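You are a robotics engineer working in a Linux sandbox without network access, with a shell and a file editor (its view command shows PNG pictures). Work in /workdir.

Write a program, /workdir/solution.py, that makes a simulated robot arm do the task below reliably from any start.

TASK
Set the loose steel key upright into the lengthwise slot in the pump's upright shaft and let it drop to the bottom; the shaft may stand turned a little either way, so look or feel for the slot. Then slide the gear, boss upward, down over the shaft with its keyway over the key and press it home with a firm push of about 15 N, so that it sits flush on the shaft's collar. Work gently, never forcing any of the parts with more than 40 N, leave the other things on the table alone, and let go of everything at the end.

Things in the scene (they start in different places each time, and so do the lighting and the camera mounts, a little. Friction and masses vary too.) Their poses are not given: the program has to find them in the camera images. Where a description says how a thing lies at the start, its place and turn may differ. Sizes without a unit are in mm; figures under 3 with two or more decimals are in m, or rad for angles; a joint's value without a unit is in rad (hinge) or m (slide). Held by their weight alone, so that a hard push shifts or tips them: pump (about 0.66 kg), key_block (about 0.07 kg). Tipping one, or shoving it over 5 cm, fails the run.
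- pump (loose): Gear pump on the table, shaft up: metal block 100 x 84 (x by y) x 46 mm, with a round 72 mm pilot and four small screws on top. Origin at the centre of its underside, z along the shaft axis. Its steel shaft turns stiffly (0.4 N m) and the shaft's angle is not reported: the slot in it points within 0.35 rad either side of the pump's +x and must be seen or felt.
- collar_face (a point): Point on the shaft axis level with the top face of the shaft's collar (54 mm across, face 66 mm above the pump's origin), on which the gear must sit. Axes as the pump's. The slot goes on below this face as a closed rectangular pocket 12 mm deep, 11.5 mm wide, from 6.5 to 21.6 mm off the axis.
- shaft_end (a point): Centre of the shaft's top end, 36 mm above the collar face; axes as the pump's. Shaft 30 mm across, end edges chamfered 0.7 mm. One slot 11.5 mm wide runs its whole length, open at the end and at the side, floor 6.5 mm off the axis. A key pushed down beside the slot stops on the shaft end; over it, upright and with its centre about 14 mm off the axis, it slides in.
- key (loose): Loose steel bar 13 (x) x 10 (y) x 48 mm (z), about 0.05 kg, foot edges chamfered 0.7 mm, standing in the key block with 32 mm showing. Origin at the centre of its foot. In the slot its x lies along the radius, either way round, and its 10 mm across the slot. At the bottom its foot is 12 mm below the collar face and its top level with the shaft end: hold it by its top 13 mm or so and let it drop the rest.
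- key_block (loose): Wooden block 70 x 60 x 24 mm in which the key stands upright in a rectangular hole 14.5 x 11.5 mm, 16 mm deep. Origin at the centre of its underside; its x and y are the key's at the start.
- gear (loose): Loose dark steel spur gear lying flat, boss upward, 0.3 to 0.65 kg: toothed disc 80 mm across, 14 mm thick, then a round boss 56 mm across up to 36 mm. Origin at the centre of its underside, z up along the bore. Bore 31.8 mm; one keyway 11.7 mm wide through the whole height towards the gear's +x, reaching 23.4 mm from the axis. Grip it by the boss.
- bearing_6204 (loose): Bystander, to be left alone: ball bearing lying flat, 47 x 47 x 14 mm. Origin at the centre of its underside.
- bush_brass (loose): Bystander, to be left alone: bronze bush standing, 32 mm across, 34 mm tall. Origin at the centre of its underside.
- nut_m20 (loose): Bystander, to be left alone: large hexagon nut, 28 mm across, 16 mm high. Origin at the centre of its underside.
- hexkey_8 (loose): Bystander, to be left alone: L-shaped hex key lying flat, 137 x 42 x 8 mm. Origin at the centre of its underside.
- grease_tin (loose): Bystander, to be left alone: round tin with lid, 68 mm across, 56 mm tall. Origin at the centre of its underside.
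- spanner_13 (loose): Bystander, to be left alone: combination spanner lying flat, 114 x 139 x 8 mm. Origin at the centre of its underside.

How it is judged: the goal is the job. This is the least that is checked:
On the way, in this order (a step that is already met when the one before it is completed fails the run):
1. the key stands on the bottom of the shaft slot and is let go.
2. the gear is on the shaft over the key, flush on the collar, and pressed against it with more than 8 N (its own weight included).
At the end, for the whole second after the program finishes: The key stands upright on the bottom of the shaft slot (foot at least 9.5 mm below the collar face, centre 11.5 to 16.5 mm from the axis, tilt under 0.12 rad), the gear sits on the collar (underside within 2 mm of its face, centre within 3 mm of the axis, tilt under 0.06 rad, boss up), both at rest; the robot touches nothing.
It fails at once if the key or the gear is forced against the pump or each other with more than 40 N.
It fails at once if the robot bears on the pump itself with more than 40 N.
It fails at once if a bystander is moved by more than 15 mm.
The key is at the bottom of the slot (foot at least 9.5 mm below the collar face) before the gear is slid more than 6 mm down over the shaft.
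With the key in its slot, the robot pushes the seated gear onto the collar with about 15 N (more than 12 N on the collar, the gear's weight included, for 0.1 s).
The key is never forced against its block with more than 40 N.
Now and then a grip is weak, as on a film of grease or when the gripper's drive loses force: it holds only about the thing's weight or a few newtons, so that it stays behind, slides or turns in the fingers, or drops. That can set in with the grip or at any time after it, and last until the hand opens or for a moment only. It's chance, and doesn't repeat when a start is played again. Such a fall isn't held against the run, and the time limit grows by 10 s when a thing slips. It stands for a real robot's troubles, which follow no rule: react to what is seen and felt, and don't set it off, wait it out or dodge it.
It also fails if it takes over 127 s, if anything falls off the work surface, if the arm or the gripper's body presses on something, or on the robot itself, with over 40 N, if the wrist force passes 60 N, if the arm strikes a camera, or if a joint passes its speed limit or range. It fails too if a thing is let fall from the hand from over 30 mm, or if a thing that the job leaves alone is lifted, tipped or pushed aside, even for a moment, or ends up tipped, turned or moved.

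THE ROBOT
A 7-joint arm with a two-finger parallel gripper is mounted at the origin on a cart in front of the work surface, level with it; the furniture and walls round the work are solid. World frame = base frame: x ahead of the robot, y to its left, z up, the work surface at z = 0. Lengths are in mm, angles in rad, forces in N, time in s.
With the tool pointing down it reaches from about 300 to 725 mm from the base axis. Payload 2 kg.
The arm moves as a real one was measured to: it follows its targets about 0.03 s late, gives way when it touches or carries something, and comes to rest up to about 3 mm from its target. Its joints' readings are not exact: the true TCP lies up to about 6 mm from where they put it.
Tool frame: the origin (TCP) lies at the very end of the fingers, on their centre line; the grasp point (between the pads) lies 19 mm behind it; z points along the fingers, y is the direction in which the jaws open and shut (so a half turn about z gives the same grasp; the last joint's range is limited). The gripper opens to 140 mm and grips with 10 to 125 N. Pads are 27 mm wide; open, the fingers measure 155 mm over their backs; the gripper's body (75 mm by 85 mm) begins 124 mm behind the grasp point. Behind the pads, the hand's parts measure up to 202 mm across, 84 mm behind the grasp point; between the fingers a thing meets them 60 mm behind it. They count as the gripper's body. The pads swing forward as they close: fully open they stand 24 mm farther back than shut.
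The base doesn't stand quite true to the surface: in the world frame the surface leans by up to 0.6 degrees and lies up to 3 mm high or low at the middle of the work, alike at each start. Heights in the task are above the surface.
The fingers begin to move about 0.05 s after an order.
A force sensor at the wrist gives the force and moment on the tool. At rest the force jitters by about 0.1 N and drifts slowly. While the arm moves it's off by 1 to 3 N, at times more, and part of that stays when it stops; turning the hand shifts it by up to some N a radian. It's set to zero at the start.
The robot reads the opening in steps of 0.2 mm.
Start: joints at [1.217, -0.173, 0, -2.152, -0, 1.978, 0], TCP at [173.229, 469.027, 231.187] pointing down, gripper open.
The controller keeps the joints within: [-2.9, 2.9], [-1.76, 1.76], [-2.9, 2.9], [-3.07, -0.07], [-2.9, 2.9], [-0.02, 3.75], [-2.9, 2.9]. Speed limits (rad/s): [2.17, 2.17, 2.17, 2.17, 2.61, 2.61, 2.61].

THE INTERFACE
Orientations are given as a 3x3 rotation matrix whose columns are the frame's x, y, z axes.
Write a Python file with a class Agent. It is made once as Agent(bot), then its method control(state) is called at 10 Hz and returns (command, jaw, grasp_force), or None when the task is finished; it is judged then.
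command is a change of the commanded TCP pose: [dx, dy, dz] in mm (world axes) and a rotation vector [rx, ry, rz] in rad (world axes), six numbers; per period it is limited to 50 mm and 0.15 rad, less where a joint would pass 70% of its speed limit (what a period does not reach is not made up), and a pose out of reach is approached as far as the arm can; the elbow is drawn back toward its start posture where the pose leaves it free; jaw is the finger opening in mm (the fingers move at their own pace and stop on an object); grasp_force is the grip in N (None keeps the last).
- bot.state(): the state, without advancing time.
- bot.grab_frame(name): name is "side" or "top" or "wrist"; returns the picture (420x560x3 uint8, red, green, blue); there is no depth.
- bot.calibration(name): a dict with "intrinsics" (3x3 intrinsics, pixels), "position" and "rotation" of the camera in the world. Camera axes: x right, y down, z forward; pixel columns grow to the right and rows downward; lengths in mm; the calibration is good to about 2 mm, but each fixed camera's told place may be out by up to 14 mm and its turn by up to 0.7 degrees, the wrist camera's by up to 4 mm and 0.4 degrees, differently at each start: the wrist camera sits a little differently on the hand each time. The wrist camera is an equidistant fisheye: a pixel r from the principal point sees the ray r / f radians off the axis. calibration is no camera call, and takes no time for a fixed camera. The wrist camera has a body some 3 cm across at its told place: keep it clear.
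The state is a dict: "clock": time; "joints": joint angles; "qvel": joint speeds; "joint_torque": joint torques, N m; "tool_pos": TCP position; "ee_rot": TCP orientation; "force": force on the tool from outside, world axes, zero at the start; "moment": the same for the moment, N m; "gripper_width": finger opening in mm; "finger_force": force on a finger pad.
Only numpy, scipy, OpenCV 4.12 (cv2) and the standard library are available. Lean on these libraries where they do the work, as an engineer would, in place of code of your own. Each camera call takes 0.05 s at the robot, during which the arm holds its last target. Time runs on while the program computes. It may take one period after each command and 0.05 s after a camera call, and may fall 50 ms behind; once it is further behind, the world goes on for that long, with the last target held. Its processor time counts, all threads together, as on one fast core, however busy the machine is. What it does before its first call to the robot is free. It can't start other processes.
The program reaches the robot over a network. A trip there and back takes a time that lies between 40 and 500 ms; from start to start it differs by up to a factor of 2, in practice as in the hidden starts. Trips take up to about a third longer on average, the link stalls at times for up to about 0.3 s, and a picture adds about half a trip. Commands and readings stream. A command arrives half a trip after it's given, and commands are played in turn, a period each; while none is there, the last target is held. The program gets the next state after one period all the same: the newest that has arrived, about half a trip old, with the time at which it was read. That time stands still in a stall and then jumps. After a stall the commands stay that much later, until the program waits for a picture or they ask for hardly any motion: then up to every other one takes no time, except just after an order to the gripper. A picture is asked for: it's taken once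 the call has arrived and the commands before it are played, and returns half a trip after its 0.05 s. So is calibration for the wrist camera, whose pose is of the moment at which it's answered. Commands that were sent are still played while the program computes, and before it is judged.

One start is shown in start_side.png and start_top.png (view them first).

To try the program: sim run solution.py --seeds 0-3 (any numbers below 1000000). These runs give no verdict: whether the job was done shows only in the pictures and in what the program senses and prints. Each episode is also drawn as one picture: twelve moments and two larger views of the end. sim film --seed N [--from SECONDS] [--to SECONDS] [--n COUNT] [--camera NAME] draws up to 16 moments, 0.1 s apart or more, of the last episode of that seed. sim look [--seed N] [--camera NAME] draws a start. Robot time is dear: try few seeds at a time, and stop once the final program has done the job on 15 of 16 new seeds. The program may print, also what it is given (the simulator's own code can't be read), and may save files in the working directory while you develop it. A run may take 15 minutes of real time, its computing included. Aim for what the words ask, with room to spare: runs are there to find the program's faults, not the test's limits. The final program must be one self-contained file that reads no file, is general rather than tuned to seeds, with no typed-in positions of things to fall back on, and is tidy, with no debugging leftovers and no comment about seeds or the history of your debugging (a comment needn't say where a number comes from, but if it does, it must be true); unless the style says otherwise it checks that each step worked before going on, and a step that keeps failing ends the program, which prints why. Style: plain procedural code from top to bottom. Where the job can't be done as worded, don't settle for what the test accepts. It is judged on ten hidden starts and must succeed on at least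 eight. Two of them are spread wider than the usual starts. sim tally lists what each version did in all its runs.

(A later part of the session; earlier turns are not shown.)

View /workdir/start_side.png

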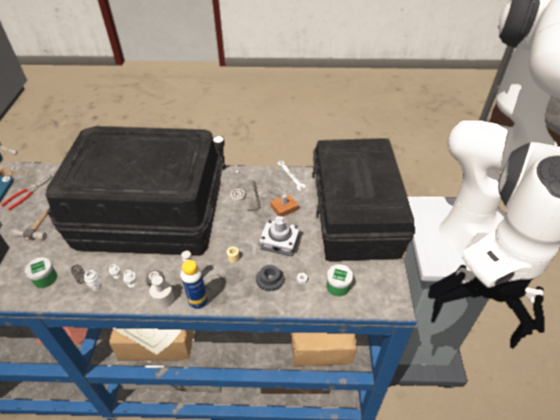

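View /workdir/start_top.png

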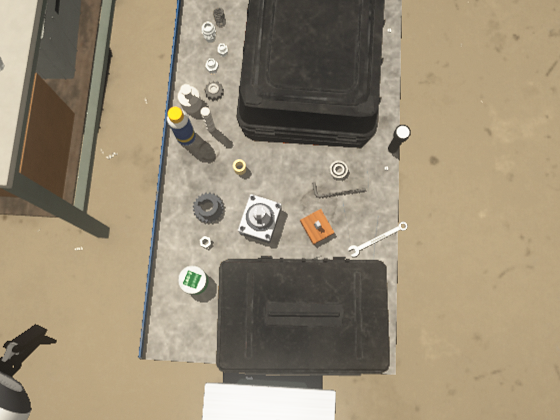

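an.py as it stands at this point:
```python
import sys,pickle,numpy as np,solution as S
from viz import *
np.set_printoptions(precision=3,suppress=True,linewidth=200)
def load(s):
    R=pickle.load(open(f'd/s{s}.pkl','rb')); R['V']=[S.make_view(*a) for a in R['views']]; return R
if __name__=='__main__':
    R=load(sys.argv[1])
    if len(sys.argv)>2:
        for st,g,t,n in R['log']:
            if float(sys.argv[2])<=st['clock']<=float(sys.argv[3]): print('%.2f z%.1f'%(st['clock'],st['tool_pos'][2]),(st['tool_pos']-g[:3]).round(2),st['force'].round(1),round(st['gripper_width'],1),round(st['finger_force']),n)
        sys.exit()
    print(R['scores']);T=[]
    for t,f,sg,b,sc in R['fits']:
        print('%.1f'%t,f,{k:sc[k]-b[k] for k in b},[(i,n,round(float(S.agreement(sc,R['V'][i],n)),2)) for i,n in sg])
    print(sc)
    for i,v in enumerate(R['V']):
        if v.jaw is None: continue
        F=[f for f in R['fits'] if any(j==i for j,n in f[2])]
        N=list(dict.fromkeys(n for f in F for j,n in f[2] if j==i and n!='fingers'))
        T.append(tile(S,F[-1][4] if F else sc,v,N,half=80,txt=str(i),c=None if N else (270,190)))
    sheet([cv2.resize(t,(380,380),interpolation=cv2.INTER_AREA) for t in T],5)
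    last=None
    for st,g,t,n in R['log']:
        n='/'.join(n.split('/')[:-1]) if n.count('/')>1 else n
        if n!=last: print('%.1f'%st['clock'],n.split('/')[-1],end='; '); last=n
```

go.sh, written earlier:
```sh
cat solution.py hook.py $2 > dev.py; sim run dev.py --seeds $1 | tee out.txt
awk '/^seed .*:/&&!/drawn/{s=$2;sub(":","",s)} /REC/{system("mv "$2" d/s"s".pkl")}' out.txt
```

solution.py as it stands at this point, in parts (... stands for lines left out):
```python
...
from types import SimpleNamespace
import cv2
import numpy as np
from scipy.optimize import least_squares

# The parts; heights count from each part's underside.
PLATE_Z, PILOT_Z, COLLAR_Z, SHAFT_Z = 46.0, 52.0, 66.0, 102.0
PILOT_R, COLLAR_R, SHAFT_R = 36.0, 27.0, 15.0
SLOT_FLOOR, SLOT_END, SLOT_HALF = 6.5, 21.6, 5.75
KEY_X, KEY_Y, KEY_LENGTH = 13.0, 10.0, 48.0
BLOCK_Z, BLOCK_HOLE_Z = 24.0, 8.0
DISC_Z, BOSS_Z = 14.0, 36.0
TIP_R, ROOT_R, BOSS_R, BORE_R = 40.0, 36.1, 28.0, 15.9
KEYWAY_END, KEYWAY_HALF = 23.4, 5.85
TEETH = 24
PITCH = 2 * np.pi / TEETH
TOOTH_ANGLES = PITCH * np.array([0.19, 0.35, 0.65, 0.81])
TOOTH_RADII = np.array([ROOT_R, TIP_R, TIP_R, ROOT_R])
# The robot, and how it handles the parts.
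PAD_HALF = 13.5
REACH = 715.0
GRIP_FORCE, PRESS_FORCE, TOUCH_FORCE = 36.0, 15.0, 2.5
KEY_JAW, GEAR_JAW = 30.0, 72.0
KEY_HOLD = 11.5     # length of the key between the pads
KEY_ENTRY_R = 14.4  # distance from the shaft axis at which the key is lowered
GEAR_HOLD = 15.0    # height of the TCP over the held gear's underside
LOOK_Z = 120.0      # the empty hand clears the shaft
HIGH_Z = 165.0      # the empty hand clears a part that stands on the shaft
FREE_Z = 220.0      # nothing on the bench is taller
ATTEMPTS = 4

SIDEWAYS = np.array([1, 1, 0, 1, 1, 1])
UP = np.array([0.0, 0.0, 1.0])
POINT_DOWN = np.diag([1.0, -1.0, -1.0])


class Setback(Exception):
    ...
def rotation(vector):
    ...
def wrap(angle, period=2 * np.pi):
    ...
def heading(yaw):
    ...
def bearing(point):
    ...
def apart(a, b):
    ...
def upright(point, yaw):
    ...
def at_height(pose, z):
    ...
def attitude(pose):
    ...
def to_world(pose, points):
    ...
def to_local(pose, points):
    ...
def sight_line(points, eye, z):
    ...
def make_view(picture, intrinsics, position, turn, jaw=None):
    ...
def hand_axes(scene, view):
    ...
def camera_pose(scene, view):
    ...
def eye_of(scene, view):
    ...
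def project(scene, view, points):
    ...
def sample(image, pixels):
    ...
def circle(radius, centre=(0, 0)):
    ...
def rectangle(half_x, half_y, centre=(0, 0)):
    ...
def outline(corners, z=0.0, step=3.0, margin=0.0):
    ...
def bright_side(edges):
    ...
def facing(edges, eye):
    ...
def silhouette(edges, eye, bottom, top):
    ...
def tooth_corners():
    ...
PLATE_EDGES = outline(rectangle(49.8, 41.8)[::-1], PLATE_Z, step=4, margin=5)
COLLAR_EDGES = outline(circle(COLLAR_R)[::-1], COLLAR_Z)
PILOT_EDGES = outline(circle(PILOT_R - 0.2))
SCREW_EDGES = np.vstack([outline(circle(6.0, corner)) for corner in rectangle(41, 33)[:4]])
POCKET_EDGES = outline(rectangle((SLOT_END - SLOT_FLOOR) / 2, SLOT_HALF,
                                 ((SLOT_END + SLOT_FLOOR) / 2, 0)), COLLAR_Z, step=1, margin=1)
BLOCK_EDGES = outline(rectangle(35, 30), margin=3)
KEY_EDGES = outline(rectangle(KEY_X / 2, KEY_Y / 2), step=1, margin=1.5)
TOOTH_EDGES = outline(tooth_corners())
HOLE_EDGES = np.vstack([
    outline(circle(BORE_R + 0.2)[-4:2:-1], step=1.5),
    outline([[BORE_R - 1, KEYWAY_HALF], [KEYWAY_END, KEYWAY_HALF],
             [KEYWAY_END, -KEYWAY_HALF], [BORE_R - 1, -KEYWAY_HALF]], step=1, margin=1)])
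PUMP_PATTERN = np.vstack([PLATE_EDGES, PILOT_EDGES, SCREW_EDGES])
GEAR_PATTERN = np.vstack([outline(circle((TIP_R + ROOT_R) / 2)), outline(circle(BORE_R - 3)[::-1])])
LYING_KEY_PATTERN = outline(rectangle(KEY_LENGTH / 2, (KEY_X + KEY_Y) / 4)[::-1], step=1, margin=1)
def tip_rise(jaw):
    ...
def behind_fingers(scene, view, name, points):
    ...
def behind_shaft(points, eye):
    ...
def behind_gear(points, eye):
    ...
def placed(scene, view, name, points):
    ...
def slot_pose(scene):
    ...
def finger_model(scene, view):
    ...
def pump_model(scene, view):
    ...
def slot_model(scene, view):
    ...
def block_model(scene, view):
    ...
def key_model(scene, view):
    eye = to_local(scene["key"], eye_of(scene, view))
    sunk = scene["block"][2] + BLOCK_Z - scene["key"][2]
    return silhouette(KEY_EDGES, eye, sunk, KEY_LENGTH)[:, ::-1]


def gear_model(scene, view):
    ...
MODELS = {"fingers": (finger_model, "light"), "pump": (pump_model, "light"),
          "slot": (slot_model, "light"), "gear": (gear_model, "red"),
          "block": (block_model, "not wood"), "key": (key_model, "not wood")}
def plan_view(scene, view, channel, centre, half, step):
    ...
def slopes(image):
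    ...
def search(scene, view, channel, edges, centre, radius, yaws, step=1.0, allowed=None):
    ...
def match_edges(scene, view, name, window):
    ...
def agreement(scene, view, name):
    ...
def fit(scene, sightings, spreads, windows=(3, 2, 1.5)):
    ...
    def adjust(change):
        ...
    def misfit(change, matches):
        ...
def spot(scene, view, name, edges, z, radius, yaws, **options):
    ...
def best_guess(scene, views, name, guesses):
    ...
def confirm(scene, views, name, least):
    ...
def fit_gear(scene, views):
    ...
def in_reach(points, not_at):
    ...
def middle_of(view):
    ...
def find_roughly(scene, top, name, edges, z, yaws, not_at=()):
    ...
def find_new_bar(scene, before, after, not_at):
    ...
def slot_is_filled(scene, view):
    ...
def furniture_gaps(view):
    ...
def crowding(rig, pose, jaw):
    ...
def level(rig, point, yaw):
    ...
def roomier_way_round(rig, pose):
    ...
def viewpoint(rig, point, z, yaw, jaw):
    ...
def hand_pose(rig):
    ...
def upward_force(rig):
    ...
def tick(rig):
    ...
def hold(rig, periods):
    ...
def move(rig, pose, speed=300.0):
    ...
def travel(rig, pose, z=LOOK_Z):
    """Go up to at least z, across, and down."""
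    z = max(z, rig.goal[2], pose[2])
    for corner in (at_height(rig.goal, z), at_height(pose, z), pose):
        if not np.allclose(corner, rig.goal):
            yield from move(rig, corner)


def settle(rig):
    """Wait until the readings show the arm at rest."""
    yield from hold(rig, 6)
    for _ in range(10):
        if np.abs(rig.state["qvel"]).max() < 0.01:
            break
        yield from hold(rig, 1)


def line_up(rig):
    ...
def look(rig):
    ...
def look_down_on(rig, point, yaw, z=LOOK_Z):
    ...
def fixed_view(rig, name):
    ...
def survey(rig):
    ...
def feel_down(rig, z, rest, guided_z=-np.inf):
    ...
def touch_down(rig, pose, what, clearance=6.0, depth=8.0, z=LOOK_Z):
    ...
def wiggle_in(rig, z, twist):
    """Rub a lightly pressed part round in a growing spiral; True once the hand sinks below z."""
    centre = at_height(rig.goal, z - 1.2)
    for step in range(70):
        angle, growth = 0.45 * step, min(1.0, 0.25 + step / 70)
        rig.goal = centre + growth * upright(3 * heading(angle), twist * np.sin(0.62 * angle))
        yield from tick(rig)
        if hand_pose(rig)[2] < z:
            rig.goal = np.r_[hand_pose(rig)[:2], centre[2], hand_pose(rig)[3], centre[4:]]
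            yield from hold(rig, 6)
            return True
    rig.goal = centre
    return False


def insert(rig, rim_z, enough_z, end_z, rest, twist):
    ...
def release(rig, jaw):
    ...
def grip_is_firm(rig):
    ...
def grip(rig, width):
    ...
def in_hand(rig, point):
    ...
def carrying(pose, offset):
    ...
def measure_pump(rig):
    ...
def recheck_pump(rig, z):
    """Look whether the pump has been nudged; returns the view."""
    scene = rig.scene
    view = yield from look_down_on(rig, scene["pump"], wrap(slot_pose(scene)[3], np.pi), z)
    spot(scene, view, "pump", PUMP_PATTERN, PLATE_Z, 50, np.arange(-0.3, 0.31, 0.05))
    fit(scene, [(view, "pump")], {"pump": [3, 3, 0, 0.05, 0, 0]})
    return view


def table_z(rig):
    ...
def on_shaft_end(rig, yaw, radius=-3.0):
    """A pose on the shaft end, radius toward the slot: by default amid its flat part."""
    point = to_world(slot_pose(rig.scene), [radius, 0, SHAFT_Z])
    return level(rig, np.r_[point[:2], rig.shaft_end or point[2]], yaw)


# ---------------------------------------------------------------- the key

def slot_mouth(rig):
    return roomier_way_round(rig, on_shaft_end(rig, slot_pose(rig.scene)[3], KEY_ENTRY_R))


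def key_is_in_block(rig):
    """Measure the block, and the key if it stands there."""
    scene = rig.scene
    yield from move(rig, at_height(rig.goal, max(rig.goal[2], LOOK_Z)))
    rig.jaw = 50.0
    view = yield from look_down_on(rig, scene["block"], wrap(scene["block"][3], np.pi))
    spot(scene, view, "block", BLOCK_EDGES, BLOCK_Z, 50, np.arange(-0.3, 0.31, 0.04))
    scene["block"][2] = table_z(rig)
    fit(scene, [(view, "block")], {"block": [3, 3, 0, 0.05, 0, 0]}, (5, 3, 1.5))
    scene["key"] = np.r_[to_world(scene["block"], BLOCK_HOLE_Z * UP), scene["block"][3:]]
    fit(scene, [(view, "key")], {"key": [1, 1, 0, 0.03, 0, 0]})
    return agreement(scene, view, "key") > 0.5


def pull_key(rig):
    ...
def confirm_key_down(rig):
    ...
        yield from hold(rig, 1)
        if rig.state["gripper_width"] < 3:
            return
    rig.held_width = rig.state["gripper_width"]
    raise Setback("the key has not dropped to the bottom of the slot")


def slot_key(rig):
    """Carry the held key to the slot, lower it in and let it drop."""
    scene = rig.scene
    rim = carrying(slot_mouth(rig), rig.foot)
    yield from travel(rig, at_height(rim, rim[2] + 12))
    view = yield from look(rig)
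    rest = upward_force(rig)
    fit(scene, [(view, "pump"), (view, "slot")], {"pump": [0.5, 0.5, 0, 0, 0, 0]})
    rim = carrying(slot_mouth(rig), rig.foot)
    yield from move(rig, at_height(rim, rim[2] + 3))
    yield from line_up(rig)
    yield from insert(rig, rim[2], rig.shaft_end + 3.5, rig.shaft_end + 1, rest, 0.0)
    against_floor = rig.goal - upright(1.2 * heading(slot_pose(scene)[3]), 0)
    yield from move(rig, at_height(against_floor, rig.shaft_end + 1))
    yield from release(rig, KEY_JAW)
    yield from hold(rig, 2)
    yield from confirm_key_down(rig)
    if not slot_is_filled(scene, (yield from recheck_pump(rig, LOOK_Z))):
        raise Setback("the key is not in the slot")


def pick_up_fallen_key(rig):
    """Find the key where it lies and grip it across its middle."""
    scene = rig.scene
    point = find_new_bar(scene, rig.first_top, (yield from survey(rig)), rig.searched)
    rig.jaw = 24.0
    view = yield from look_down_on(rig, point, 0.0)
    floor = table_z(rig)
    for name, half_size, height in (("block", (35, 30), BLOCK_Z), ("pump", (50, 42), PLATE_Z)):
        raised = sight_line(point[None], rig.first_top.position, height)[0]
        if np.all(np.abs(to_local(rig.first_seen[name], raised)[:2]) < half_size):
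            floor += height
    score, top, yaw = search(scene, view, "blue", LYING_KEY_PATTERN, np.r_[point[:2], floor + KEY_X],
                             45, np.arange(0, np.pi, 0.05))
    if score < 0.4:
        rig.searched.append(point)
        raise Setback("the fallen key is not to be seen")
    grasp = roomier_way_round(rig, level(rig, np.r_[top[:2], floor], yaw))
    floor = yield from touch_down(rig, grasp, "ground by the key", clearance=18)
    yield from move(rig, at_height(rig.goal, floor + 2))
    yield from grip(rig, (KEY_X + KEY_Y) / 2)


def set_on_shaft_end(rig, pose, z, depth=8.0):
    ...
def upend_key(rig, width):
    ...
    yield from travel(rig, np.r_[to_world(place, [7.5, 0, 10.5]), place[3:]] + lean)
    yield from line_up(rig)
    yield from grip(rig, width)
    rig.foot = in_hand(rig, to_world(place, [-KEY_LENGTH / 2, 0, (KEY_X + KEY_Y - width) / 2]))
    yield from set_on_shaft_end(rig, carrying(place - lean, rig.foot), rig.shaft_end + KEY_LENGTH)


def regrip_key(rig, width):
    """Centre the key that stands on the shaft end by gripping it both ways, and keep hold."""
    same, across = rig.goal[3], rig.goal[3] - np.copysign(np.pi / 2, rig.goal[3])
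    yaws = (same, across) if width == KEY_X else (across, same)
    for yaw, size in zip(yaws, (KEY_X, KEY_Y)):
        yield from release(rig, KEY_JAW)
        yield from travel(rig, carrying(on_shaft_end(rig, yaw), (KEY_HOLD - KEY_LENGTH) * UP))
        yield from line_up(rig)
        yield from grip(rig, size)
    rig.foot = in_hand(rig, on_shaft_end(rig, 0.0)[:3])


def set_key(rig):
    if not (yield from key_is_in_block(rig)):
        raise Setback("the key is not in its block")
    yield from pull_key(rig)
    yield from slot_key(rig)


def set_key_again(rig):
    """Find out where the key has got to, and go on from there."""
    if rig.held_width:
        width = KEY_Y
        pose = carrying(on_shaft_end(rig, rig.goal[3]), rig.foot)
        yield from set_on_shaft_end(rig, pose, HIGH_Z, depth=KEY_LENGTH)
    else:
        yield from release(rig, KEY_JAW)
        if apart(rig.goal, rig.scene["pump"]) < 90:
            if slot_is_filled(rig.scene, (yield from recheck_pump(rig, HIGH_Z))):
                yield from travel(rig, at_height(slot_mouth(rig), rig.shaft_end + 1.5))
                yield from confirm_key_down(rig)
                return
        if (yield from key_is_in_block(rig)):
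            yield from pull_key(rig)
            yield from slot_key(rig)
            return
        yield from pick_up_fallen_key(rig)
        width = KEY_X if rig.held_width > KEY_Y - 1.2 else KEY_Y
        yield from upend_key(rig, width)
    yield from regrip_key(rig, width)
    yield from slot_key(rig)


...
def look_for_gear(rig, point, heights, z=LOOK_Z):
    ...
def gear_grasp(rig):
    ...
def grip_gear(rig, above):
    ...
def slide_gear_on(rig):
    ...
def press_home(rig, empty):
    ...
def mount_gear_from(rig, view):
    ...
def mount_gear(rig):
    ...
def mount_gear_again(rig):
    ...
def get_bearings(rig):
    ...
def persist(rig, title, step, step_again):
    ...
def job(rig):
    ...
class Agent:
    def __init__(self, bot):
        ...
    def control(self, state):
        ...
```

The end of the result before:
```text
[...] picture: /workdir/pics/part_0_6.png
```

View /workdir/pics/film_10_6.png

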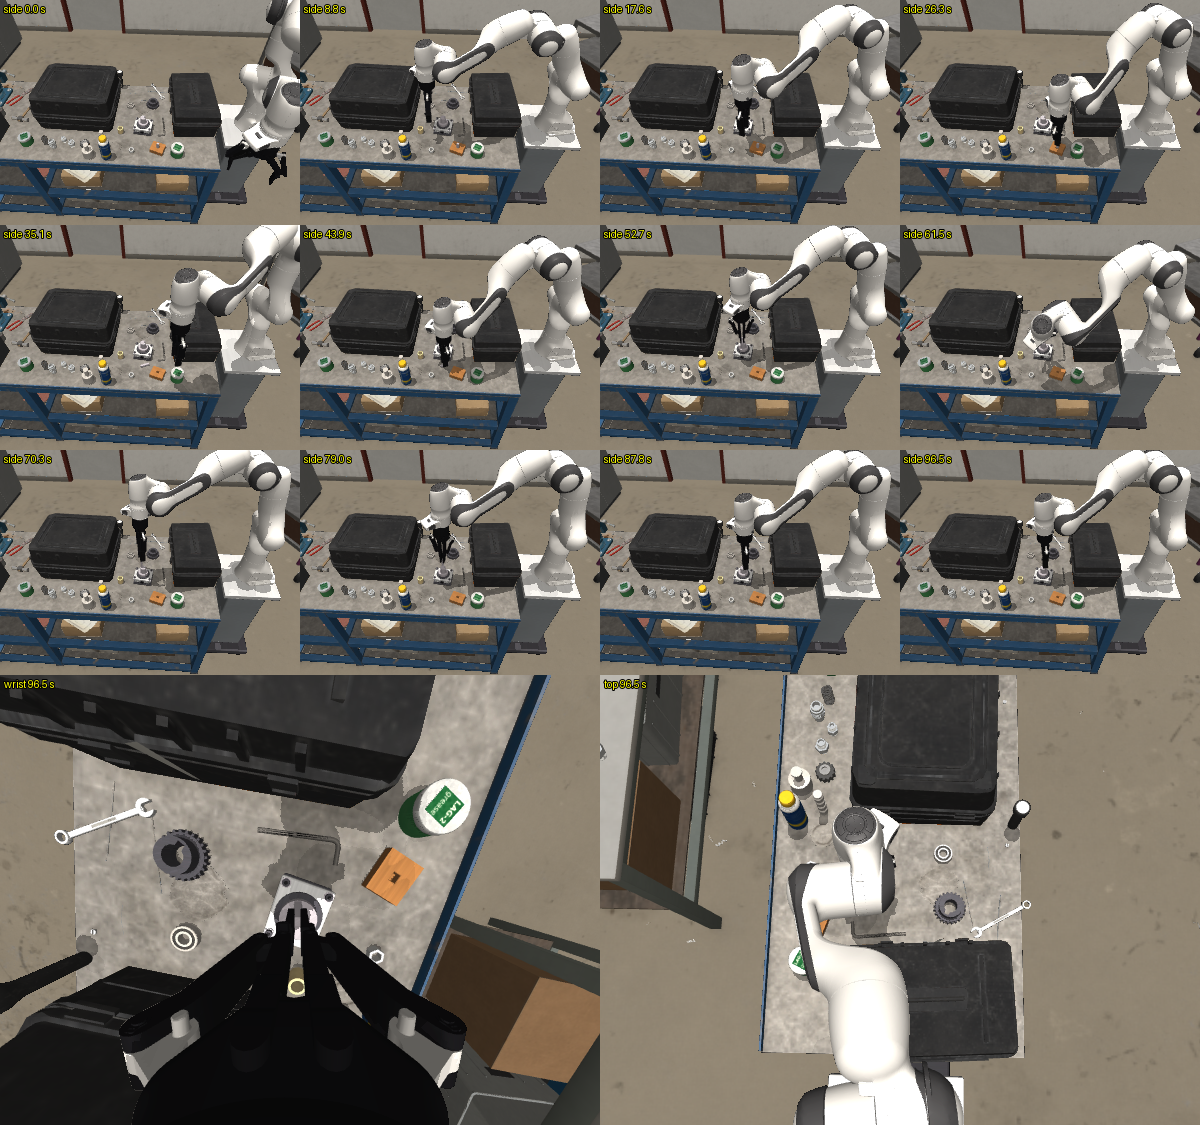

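```bash
cd /workdir; python3 an.py 6 82.5 95 | awk 'NR%2==0' | sed 's/persist.set_key_again//' | cut -c1-100; python3 - <<'E'
from an import *
R=load(6);sc=R['fits'][-1][4];V=R['V']
sheet([tile(S,sc,V[7],[],half=40,c=(270,225)),tile(S,sc,V[12],[],half=40,c=(270,215)),tile(S,sc,V[13],['slot'],half=40),tile(S,sc,V[11],[],half=100,c=(270,140))])
E
```

View /workdir/m.png

```text
82.59 z140.6 [-0.7   0.71  0.04] [ 0.4 -0.1 -0.4] 8.3 36 /slot_key/line_up
82.78 z140.7 [-0.68  0.71  1.39] [ 0.3 -0.1 -0.4] 8.3 36 /slot_key/insert/feel_down
82.99 z140.6 [-0.6  -0.12  2.71] [ 0.5 -0.3 -0.5] 8.3 36 /slot_key/insert/feel_down
83.19 z139.8 [-0.48 -0.04  3.24] [ 0.5 -0.3 -0.4] 8.3 36 /slot_key/insert/feel_down
83.36 z138.6 [-0.2  -0.03  3.39] [ 0.3 -0.3 -0.3] 8.3 36 /slot_key/insert/feel_down
83.60 z137.2 [-0.18 -0.01  3.29] [ 0.4 -0.4 -0.6] 8.3 36 /slot_key/insert/feel_down
83.79 z135.9 [-0.12 -0.01  3.29] [ 0.4 -0.5 -0.5] 8.3 36 /slot_key/insert/feel_down
84.00 z134.5 [-0.1  -0.03  3.83] [ 0.5 -0.6 -0.4] 8.3 36 /slot_key/insert/feel_down
84.17 z133.3 [-0.07  0.01  5.17] [ 0.3 -0.3 -0.2] 8.3 36 /slot_key/insert/feel_down
84.39 z131.4 [-0.11  0.    5.69] [ 0.2 -0.5 -0.1] 8.3 36 /slot_key/insert/feel_down
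84.60 z128.5 [-0.06  0.01  5.29] [ 0.6 -0.2 -0.3] 8.3 36 /slot_key/insert/feel_down
84.80 z126.1 [-0.09  0.    5.45] [ 0.4 -0.3 -0.3] 8.3 36 /slot_key/insert/feel_down
84.99 z123.7 [-0.07  0.02  5.51] [ 0.2 -0.1 -0.5] 8.3 36 /slot_key/insert/feel_down
85.19 z121.5 [-0.1  -0.01  5.8 ] [-0.2 -0.  -0.4] 8.3 36 /slot_key/insert/feel_down
85.40 z118.7 [-0.06 -0.    5.56] [ 0.3 -0.2 -0.3] 8.3 36 /slot_key/insert/feel_down
85.59 z116.4 [-0.08 -0.01  5.75] [ 0.6 -0.4 -0.7] 8.3 36 /slot_key/insert/feel_down
85.79 z113.9 [-0.07 -0.02  5.7 ] [ 0.2 -0.3 -0.5] 8.3 36 /slot_key/insert/feel_down
86.00 z111.3 [-0.09 -0.    5.62] [ 0.5 -0.3 -0.3] 8.3 36 /slot_key/insert/feel_down
86.20 z108.8 [-0.09  0.    5.59] [ 0.   0.  -0.6] 8.3 36 /slot_key/insert/feel_down
86.39 z106.4 [-0.07 -0.    4.69] [0.3 0.  0.2] 8.3 36 /slot_key/insert/feel_down
86.60 z103.9 [-0.07 -0.01  2.23] [-0.   0.1 -0.3] 8.3 36 /slot_key/insert/feel_down
86.78 z102.2 [-0.18 -0.06  0.46] [ 0.2 -0.2 -0.2] 8.3 36 /slot_key/move
86.99 z102.2 [-0.71 -0.19  0.47] [ 0.1 -0.1 -0.3] 8.3 36 /slot_key/move
87.20 z102.2 [-1.16 -0.27  0.46] [ 0.  -0.2 -0.3] 8.3 36 /slot_key/move
87.38 z102.2 [-1.05 -0.21  0.5 ] [ 0.2 -0.1 -0.4] 8.3 36 /slot_key/release/hold
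87.60 z102.1 [-0.82 -0.16  0.37] [ 0.4 -0.4 -0.2] 8.3 36 /slot_key/hold
87.80 z102.3 [-0.37 -0.23  0.63] [ 0.3 -0.3  0.4] 30.0 0 /slot_key/confirm_key_down/hold
88.00 z102.4 [-0.36 -0.16  0.65] [ 0.1 -0.2  0.1] 30.0 0 /slot_key/confirm_key_down/hold
88.19 z102.3 [-0.37 -0.18  0.64] [ 0.2 -0.2  0.2] 13.9 0 /slot_key/confirm_key_down/hold
88.39 z102.5 [-0.18 -0.07  0.79] [-1.1 -0.2  1. ] 7.1 38 /slot_key/confirm_key_down/hold
88.59 z102.4 [-0.19 -0.21  0.68] [ 0.  -0.3  0. ] 9.9 1 /slot_key/confirm_key_down/hold
88.78 z102.4 [-0.22 -0.17  0.66] [ 0.1 -0.3 -0. ] 9.9 1 /slot_key/confirm_key_down/hold
89.00 z102.4 [-0.2  -0.18  0.68] [ 0.1 -0.4  0.1] 9.9 1 /slot_key/confirm_key_down/hold
89.20 z102.4 [-0.22 -0.19 -1.98] [ 0.2 -0.3  0. ] 9.9 1 /set_on_shaft_end/touch_down/travel/move
89.40 z102.4 [ -0.21  -0.19 -23.08] [ 0.1 -0.4  0. ] 9.9 1 /set_on_shaft_end/touch_down/travel/move
89.60 z103.6 [  1.02  -0.   -50.85] [ 0.4 -0.1 -1. ] 9.9 1 /set_on_shaft_end/touch_down/travel/move
89.78 z121.6 [  2.26   0.24 -40.75] [-0.1  0.2 -0.4] 0.5 0 /release/hold
89.98 z155.1 [ 1.35  0.2  -7.24] [-0.2 -0.3  0.4] 0.0 0 /release/hold
90.19 z164.2 [0.79 0.06 0.84] [ 0.  -0.4  0. ] 16.0 0 /recheck_pump/look_down_on/travel/move
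90.38 z162.5 [ 0.2  -0.01 -2.19] [ 0.5 -0.2  0.1] 30.0 0 /recheck_pump/look_down_on/travel/move
90.60 z162.9 [-2.87 -0.67 -2.14] [ 0.1 -0.3  0. ] 30.0 0 /recheck_pump/look_down_on/travel/move
90.79 z164.1 [-29.76  -6.39  -0.9 ] [ 0.5 -0.3  0.1] 30.0 0 /recheck_pump/look_down_on/travel/move
90.98 z165.3 [-66.28 -13.99   0.31] [-0.6 -0.2  0.1] 30.0 0 /recheck_pump/look_down_on/travel/move
91.18 z165.7 [-55.46 -11.76   0.72] [-0.4 -0.9  0.5] 30.0 0 /recheck_pump/look_down_on/travel/move
91.38 z163.1 [-15.95  -3.87  -1.93] [ 2.1 -0.  -0.1] 30.0 0 /recheck_pump/look_down_on/look/hold
91.59 z164.3 [ 5.14  0.54 -0.75] [ 1.2 -0.2 -0.3] 30.0 0 /travel/move
92.33 z165.0 [33.02  6.61 -0.01] [ 0.2 -0.3 -0. ] 30.0 0 /travel/move
92.53 z164.2 [64.65 13.98 -0.78] [ 3.2  0.4 -0.5] 30.0 0 /travel/move
92.73 z166.4 [46.25 10.81  1.43] [1.2 0.4 0. ] 30.0 0 /travel/move
92.87 z167.3 [17.65  4.49 12.8 ] [-0.4 -0.8 -1.3] 30.0 0 /travel/move
93.12 z165.7 [-1.47  0.77 39.95] [ 0.6  0.1 -0.3] 30.0 0 /travel/move
93.20 z164.5 [-1.64  0.68 59.68] [0.1 0.1 0.1] 30.0 0 /travel/move
93.51 z136.6 [-1.44  0.58 34.38] [ 0.3 -0.4 -3. ] 30.0 0 /confirm_key_down/hold
93.72 z123.7 [-2.75  0.41 21.48] [-0.5 -0.   1.7] 30.0 0 /confirm_key_down/hold
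93.93 z99.5 [-0.69  0.08 -2.72] [ 0.6 -0.5 -0.6] 30.0 0 /confirm_key_down/hold
94.12 z103.4 [0.4  0.08 1.22] [ 0.6 -0.5  0.9] 7.1 38 /confirm_key_down/hold
94.33 z103.4 [0.4  0.09 1.21] [ 0.5 -0.5  1.1] 7.1 38 /confirm_key_down/hold
94.52 z103.4 [0.36 0.13 1.18] [ 0.6 -0.3  1.1] 7.1 38 /confirm_key_down/hold
94.72 z103.4 [0.38 0.1  1.19] [ 0.5 -0.4  1.1] 7.1 38 /confirm_key_down/hold
94.93 z103.4 [0.38 0.12 1.21] [ 0.5 -0.4  1.1] 7.1 38
```

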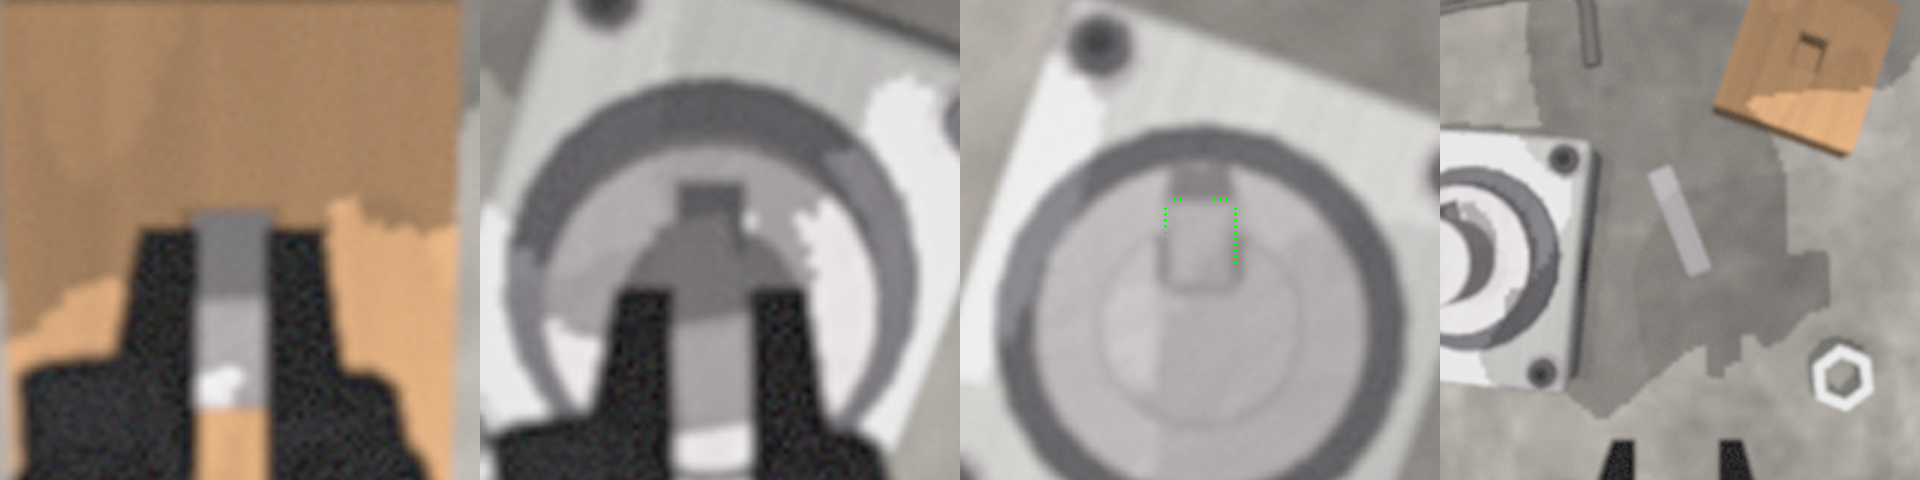

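```bash
cd /workdir; python3 an.py 6 65.4 80 | awk 'NR%2==0' | sed 's/persist.set_key_again//' | cut -c1-100; sim film --seed 6 --from 64.5 --to 79.5 --n 16 --camera wrist
```

```text
65.58 z139.0 [-0.37  0.68  2.02] [-0.5  0.  -0. ] 7.1 38 /upend_key/set_on_shaft_end/touch_down/feel
65.78 z138.6 [-0.82  0.36  2.97] [-0.9  0.1 -0.2] 7.1 38 /upend_key/set_on_shaft_end/touch_down/feel
65.95 z137.8 [-0.58  0.32  3.53] [-0.5  0.2 -0.1] 7.1 38 /upend_key/set_on_shaft_end/touch_down/feel
66.18 z136.3 [-0.43 -0.01  3.31] [-0.8 -0.2  0.6] 7.1 38 /upend_key/set_on_shaft_end/touch_down/feel
66.36 z136.2 [-0.36  0.26  4.  ] [-0.6 -0.   1.6] 7.1 39 /upend_key/set_on_shaft_end/touch_down/feel
66.58 z136.1 [-0.28  0.34  0.45] [-0.8 -0.5  3.7] 7.1 39 /upend_key/set_on_shaft_end/hold
66.78 z136.0 [-0.2   0.52  0.39] [-0.8 -0.4  4.4] 7.1 39 /upend_key/set_on_shaft_end/release/hold
66.98 z136.2 [-0.04  0.45 -1.27] [-0.3  0.2  1.2] 7.1 38 /upend_key/set_on_shaft_end/move
67.16 z136.2 [  0.14   0.1  -14.41] [-0.2  0.1  0.6] 29.5 0 /upend_key/set_on_shaft_end/move
67.36 z136.6 [  0.06   0.19 -27.18] [-0.3  0.2  0.6] 30.0 0 /upend_key/set_on_shaft_end/move
67.58 z145.2 [  1.75   0.12 -20.43] [ 0.1  1.  -1.1] 30.0 0 /regrip_key/release/hold
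67.76 z161.2 [ 1.28 -0.01 -4.38] [-0.1  0.4  1.1] 30.0 0 /regrip_key/release/hold
67.98 z165.8 [ 1.02 -0.19  0.16] [-0.5  0.3  0.6] 30.0 0 /regrip_key/travel/move
68.17 z165.9 [ 0.94 -0.5   0.31] [-0.3  0.4  0.5] 30.0 0 /regrip_key/travel/move
68.38 z165.4 [ 0.47 -1.39 -0.2 ] [-0.4  0.7  0.6] 30.0 0 /regrip_key/travel/move
68.51 z166.0 [ 1.32 -2.37  0.4 ] [ 0.2  0.2 -0.3] 30.0 0 /regrip_key/travel/move
68.77 z166.9 [ 1.15 -0.42  1.32] [-0.7  0.3  0.8] 30.0 0 /regrip_key/travel/move
68.97 z166.0 [ 0.86 -1.81  0.41] [-0.2 -0.6 -0.9] 30.0 0 /regrip_key/travel/move
69.18 z167.3 [1.01 0.38 1.64] [0.5 0.9 0.9] 30.0 0 /regrip_key/travel/move
69.38 z166.5 [ 0.74 -0.76  0.88] [0.2 0.  0.2] 30.0 0 /regrip_key/travel/move
69.58 z166.7 [ 0.79 -0.08  1.07] [-0.4 -0.1  0.2] 30.0 0 /regrip_key/travel/move
69.74 z166.6 [ 0.58 -0.27  0.98] [ 0.6  0.9 -0.1] 30.0 0 /regrip_key/travel/move
69.98 z166.4 [0.48 0.02 0.82] [ 0.5 -0.4  0.6] 30.0 0 /regrip_key/travel/move
70.18 z166.3 [0.33 0.12 0.72] [-0.2 -0.3  0.5] 30.0 0 /regrip_key/travel/move
70.38 z166.2 [0.23 0.52 0.58] [ 0.3 -0.4  0.2] 30.0 0 /regrip_key/travel/move
70.57 z166.1 [ 0.04  1.36 11.17] [ 0.2 -0.4 -0.1] 30.0 0 /regrip_key/travel/move
70.78 z166.0 [ 0.04  1.34 25.22] [-0.1 -0.1 -0.1] 30.0 0 /regrip_key/travel/move
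70.97 z163.4 [-0.57  0.37 26.21] [ 0.2 -0.9  0.8] 30.0 0 /regrip_key/line_up/settle/hold
71.16 z148.6 [-1.04  0.4  11.43] [1.4 0.2 0.4] 30.0 0 /regrip_key/line_up/settle/hold
71.38 z136.8 [-0.46  0.35 -0.39] [ 0.1 -0.6 -0.6] 30.0 0 /regrip_key/line_up/settle/hold
71.57 z137.2 [-0.22  0.36  0.05] [ 0.3 -0.3  0.4] 30.0 0 /regrip_key/line_up/settle/hold
71.77 z137.3 [-0.17  0.09  0.06] [ 0.4 -0.5  0.2] 30.0 0 /regrip_key/line_up/settle/hold
71.98 z137.2 [-0.17 -0.04  0.04] [ 0.3 -0.4  0.1] 30.0 0 /regrip_key/line_up/settle/hold
72.18 z137.2 [-0.13 -0.22  0.03] [ 0.4 -0.2  0.2] 30.0 0 /regrip_key/line_up/settle/hold
72.37 z137.2 [-0.14 -0.29  0.01] [ 0.4 -0.3  0.1] 30.0 0 /regrip_key/line_up/settle/hold
72.58 z137.2 [-0.12 -0.44 -0.  ] [ 0.4 -0.4  0.1] 30.0 0 /regrip_key/line_up
72.78 z137.2 [-0.11 -0.53  0.01] [ 0.5 -0.3 -0. ] 30.0 0 /regrip_key/grip/hold
72.97 z137.2 [-0.11 -0.61 -0.01] [ 0.4 -0.2  0.1] 30.0 0 /regrip_key/grip/hold
73.18 z137.4 [ 0.18 -0.4   0.16] [0.6 0.  1.4] 10.6 36 /regrip_key/grip/hold
73.38 z137.5 [ 0.23 -0.3   0.33] [ 0.2 -0.2 -0.1] 10.6 36 /regrip_key/release/hold
73.58 z137.6 [ 0.24 -0.29  0.35] [ 0.2 -0.2 -0.3] 10.6 36 /regrip_key/release/hold
73.78 z137.5 [ 0.22 -0.29  0.32] [ 0.3 -0.3 -0.3] 10.6 36 /regrip_key/travel/move
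73.97 z137.6 [ 0.25 -0.32  0.36] [ 0.1 -0.2  0.1] 30.0 0 /regrip_key/travel/move
74.17 z137.5 [ 0.22 -0.15  0.33] [-0.3 -0.3  0.6] 30.0 0 /regrip_key/travel/move
74.38 z137.5 [0.14 0.46 0.33] [ 1.1 -1.2 -0.3] 30.0 0 /regrip_key/travel/move
74.57 z137.6 [0.1  1.07 0.39] [ 0.9  0.5 -0.4] 30.0 0 /regrip_key/travel/move
74.78 z137.7 [0.18 0.78 0.5 ] [ 0.3  1.  -1. ] 30.0 0 /regrip_key/travel/move
74.98 z137.8 [0.25 0.79 0.65] [0.3 0.4 1.2] 30.0 0 /regrip_key/travel/move
75.17 z138.0 [0.33 0.71 0.81] [ 0.   0.4 -0.4] 30.0 0 /regrip_key/travel/move
75.35 z138.0 [0.36 0.63 0.83] [-1.3  0.3  0.5] 30.0 0 /regrip_key/line_up/settle/hold
75.58 z137.9 [0.37 0.24 0.72] [-0.6  0.  -0. ] 30.0 0 /regrip_key/line_up/settle/hold
75.78 z138.0 [0.4  0.18 0.75] [-0.6  0.3 -0.2] 30.0 0 /regrip_key/line_up/settle/hold
75.98 z137.8 [ 0.42 -0.55  0.63] [-0.3  0.4 -0.1] 30.0 0 /regrip_key/line_up/settle/hold
76.17 z137.8 [ 0.41 -0.65  0.55] [-0.4  0.4  0.1] 30.0 0 /regrip_key/line_up/settle/hold
76.38 z137.7 [ 0.42 -0.79  0.51] [-0.4  0.4 -0.1] 30.0 0 /regrip_key/line_up/settle/hold
76.57 z137.6 [ 0.38 -0.75  0.44] [-0.4  0.3 -0.2] 30.0 0 /regrip_key/line_up/settle/hold
76.78 z137.6 [ 0.35 -0.75  0.37] [-0.4  0.4 -0. ] 30.0 0 /regrip_key/line_up/settle/hold
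76.97 z137.5 [ 0.33 -0.73  0.34] [-0.3  0.3 -0.2] 30.0 0 /regrip_key/grip/hold
77.17 z137.5 [ 0.31 -0.75  0.29] [-0.3  0.2 -0.1] 30.0 0 /regrip_key/grip/hold
77.36 z137.5 [ 0.21 -0.1   0.26] [-0.1  0.4  0.2] 30.0 0 /regrip_key/grip/hold
77.55 z137.6 [0.29 0.17 0.39] [-0.5  0.3  0.2] 8.3 37 /regrip_key/grip/hold
77.78 z137.6 [ 0.29  0.1  -4.27] [-0.4  0.5  0.5] 8.3 37 /slot_key/travel/move
77.98 z137.6 [  0.29   0.08 -10.48] [-0.4  0.4  0.8] 8.3 37 /slot_key/travel/move
78.18 z138.2 [  0.9    0.15 -11.4 ] [-0.3 -0.2 -1.3] 8.3 36 /slot_key/travel/move
78.37 z144.6 [ 2.58  0.5  -4.97] [-0.5  0.2 -0.9] 8.3 36 /slot_key/travel/move
78.58 z149.6 [ 5.13  1.21 -0.03] [-0.2  0.6  0. ] 8.3 36 /slot_key/travel/move
78.78 z149.5 [ 8.05  1.36 -0.12] [-0.5  0.4 -0.9] 8.3 36 /slot_key/travel/move
78.98 z149.4 [ 8.12  1.69 -0.21] [ 0.7  0.  -0.1] 8.3 36 /slot_key/travel/move
79.18 z149.9 [7.33 1.69 0.31] [-1.6  0.6 -0.6] 8.3 36 /slot_key/travel/move
79.38 z149.6 [6.79 1.57 0.05] [ 0.2  1.2 -0.6] 8.3 36 /slot_key/travel/move
79.57 z149.8 [4.57 1.18 0.2 ] [0.1 0.4 0.7] 8.3 36 /slot_key/travel/move
79.78 z149.7 [1.57 0.62 0.15] [ 0.2  0.4 -0.5] 8.3 36 /slot_key/look/hold
79.95 z149.8 [0.16 0.74 1.32] [ 0.5 -0.5 -0.5] 8.3 36 /slot_key/move
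picture: /workdir/pics/part_1_6.png
```

View /workdir/pics/part_1_6.png

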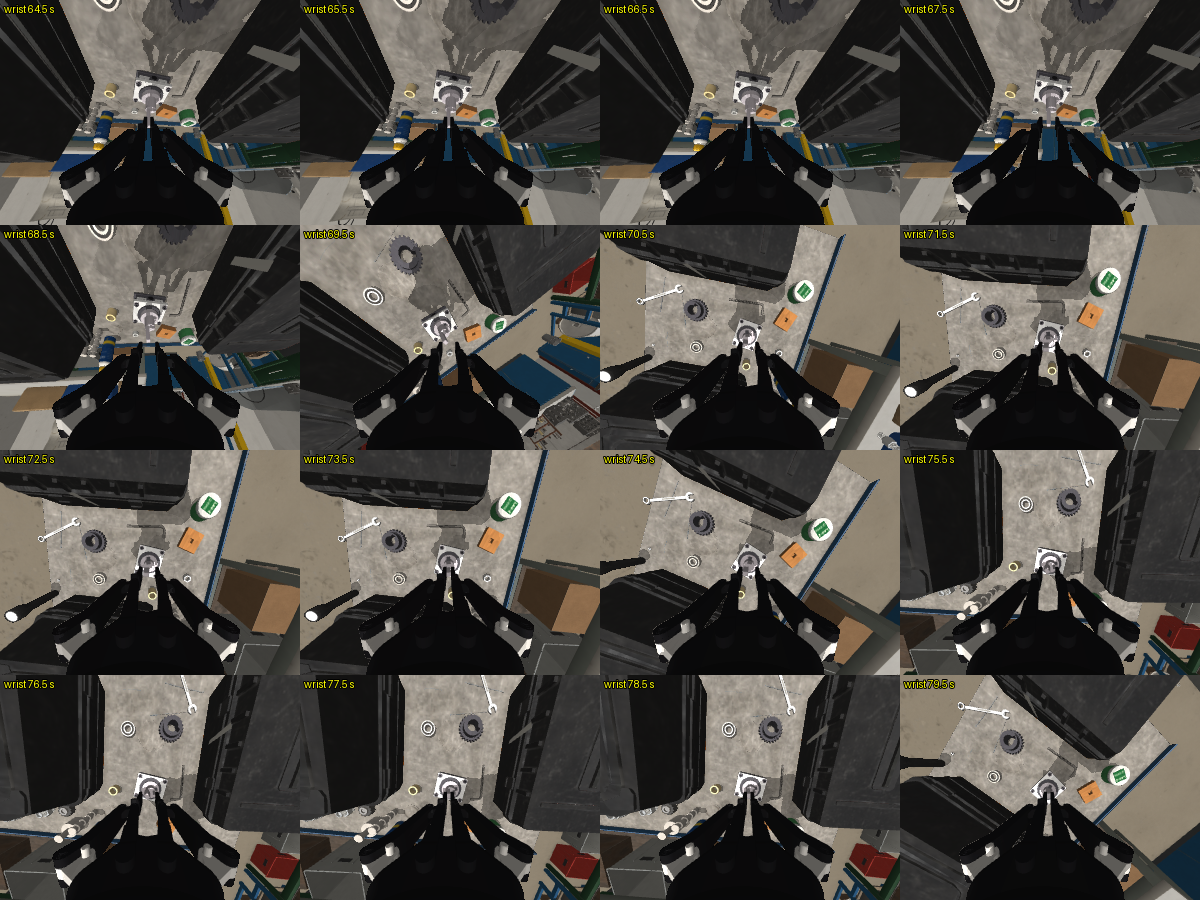

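```bash
cd /workdir; python3 - <<'E'
s=open('solution.py').read()
def rep(a,b):
    global s
    assert s.count(a)==1,a
    s=s.replace(a,b)
rep('''    return silhouette(KEY_EDGES, eye, sunk, KEY_LENGTH)[:, ::-1]''','''    gap = HOLE_PLAY * bright_side(KEY_EDGES) * (facing(KEY_EDGES, eye) > 0)[:, None]
    return (silhouette(KEY_EDGES, eye, sunk, KEY_LENGTH) + gap[:, None])[:, ::-1]''')
rep("BLOCK_Z, BLOCK_HOLE_Z = 24.0, 8.0","BLOCK_Z, BLOCK_HOLE_Z, HOLE_PLAY = 24.0, 8.0, 0.75")
rep('''    yield from hold(rig, 6)
    for _ in range(10):
        if np.abs(rig.state["qvel"]).max() < 0.01:
            break
        yield from hold(rig, 1)
''','''    yield from hold(rig, 5)
    for _ in range(10):
        before = rig.state["tool_pos"]
        yield from hold(rig, 1)
        now = rig.state["tool_pos"]
        if np.linalg.norm(now - before) < 0.2 and np.linalg.norm(now - rig.goal[:3]) < 4:
            break
''')
rep('''    for corner in (at_height(rig.goal, z), at_height(pose, z), pose):
        if not np.allclose(corner, rig.goal):
            yield from move(rig, corner)
''','''    for corner, speed in ((at_height(rig.goal, z), 250), (at_height(pose, z), 300), (pose, 180)):
        if not np.allclose(corner, rig.goal):
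            yield from move(rig, corner, speed)
''')
rep("ATTEMPTS = 4","ATTEMPTS = 5")
rep('''def slot_mouth(rig):
    return roomier_way_round(rig, on_shaft_end(rig, slot_pose(rig.scene)[3], KEY_ENTRY_R))''','''def slot_mouth(rig, slack=0.0):
    return roomier_way_round(rig, on_shaft_end(rig, slot_pose(rig.scene)[3], KEY_ENTRY_R + slack))''')
rep('''def slot_key(rig):
    """Carry the held key to the slot, lower it in and let it drop."""''','''def feel_slot_floor(rig, distance):
    """Move the key toward the shaft axis until it touches, by no more than the distance."""
    outward = heading(slot_pose(rig.scene)[3])
    rest, pushed = rig.state["force"], 0
    for _ in range(round(distance / 0.3)):
        rig.goal = rig.goal - upright(0.3 * outward, 0)
        yield from hold(rig, 1)
        pushed = pushed + 1 if (rig.state["force"] - rest) @ outward > 1.2 else 0
        if pushed == 2:
            rig.goal = np.r_[hand_pose(rig)[:2], rig.goal[2:]]
            return


def slot_key(rig, slack=0.0):
    """Carry the held key to the slot, lower it in and let it drop.

    slack is how far the key may sit along the pads from where it is taken to be. The slot is
    open at the side, so the key enters that much farther out and is then moved in.
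    """''')
s=s.replace("carrying(slot_mouth(rig), rig.foot)","carrying(slot_mouth(rig, slack), rig.foot)")
rep('''rig.shaft_end + 3.5, rig.shaft_end + 1, rest, 0.0)
    against_floor = rig.goal - upright(1.2 * heading(slot_pose(scene)[3]), 0)
    yield from move(rig, at_height(against_floor, rig.shaft_end + 1))
''','''drop_z + 2.5, drop_z, rest, 0.0)
    rig.goal = at_height(rig.goal, drop_z)
    yield from feel_slot_floor(rig, 1.5 + 2 * slack)
    yield from hold(rig, 2)
''')
rep('''    scene = rig.scene
    rim = carrying(slot_mouth''','''    scene, drop_z = rig.scene, rig.shaft_end + DROP_GAP
    rim = carrying(slot_mouth''')
rep('''GEAR_HOLD = 15.0''','''DROP_GAP = 1.5      # between the finger tips and the shaft end when the key is let go
GEAR_HOLD = 15.0''')
a=s.index('def regrip_key');b=s.index('def set_key(')
s=s[:a]+'''def regrip_key(rig, width):
    """Grip the top of the key that was just stood on the shaft end, held across this width."""
    yaw = rig.goal[3] if width == KEY_Y else rig.goal[3] - np.copysign(np.pi / 2, rig.goal[3])
    place = on_shaft_end(rig, yaw)
    yield from travel(rig, roomier_way_round(rig, carrying(place, (KEY_HOLD - KEY_LENGTH) * UP)))
    yield from line_up(rig)
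    yield from grip(rig, KEY_Y)
    rig.foot = in_hand(rig, place[:3])


'''+s[b:]
rep('''    yield from regrip_key(rig, width)
    yield from slot_key(rig)''','''    yield from regrip_key(rig, width)
    yield from slot_key(rig, slack=5.0)''')
rep('''                yield from travel(rig, at_height(slot_mouth(rig), rig.shaft_end + 1.5))
''','''                yield from travel(rig, at_height(slot_mouth(rig), rig.shaft_end + 8))
                yield from move(rig, at_height(rig.goal, rig.shaft_end + DROP_GAP))
''')
rep('''        if apart(rig.goal, rig.scene["pump"]) < 90:
            if slot''','''        lost_at = hand_pose(rig)
        if apart(lost_at, rig.scene["pump"]) < 110 or rig.searched:
            if slot''')
rep('''        if (yield from key_is_in_block(rig)):
            yield from pull_key(rig)
            yield from slot_key(rig)
            return
''','''        if apart(lost_at, rig.scene["block"]) < 80 or rig.searched:
            if (yield from key_is_in_block(rig)):
                yield from pull_key(rig)
                yield from slot_key(rig)
                return
''')
rep('''"ground by the key", clearance=18)''','''"ground by the key", clearance=14)''')
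open('solution.py','w').write(s)
E
(cat inj.py; echo "_INJ=[('slot_key/travel',17,14)]") > i1.py; bash go.sh 7 i1.py; (cat inj.py; echo "_INJ=[('slide_gear_on/travel',16,66)]") > i1.py; bash go.sh 8 i1.py; (cat inj.py; echo "_INJ=[('slide_gear_on/look',1,66)]") > i1.py; bash go.sh 9 i1.py
```

```text
seed 7: ran (79.38 s, 1.26 s of it while the program computed)
  peaks (forces smoothed over 0.04 s; joint_speed as a share of its limit): {'wrist_N': 19.2, 'joint_speed': 0.56}
  printed:
    REC d/r1702558.pkl
    15.9 s, measuring the pump: done
    28.5 s, setting the key: the part slipped out of the fingers
    34.6 s, setting the key: the key has not dropped to the bottom of the slot
    55.3 s, setting the key: done
    77.9 s, mounting the gear: done
seed 7 drawn, picture: /workdir/pics/film_11_7.png
1 run
seed 8: ran (108.03 s, 2.15 s of it while the program computed)
  peaks (forces smoothed over 0.04 s; joint_speed as a share of its limit): {'wrist_N': 17.02, 'joint_speed': 0.54}
  printed:
    REC d/r1702420.pkl
    16.7 s, measuring the pump: done
    41.5 s, setting the key: done
    49.9 s, mounting the gear: the part slipped out of the fingers
    71.8 s, mounting the gear: the fingers closed to 69.4, not 56.0 mm
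    78.5 s, mounting the gear: the fingers closed to 43.7, not 56.0 mm
    92.5 s, mounting the gear: the gear is not lying flat where it seemed to be
    106.4 s, mounting the gear: the gear is not lying flat where it seemed to be
    giving up: mounting the gear failed 5 times
seed 8 drawn, picture: /workdir/pics/film_12_8.png
1 run
seed 9: ran (65.72 s, 1.56 s of it while the program computed)
  peaks (forces smoothed over 0.04 s; joint_speed as a share of its limit): {'wrist_N': 14.25, 'joint_speed': 0.56}
  printed:
    REC d/r1706073.pkl
    15.9 s, measuring the pump: done
    40.2 s, setting the key: done
    48.9 s, mounting the gear: the gear does not look as it should
    49.4 s, mounting the gear: the part slipped out of the fingers
    64.2 s, mounting the gear: done
seed 9 drawn, picture: /workdir/pics/film_13_9.png
1 run
```

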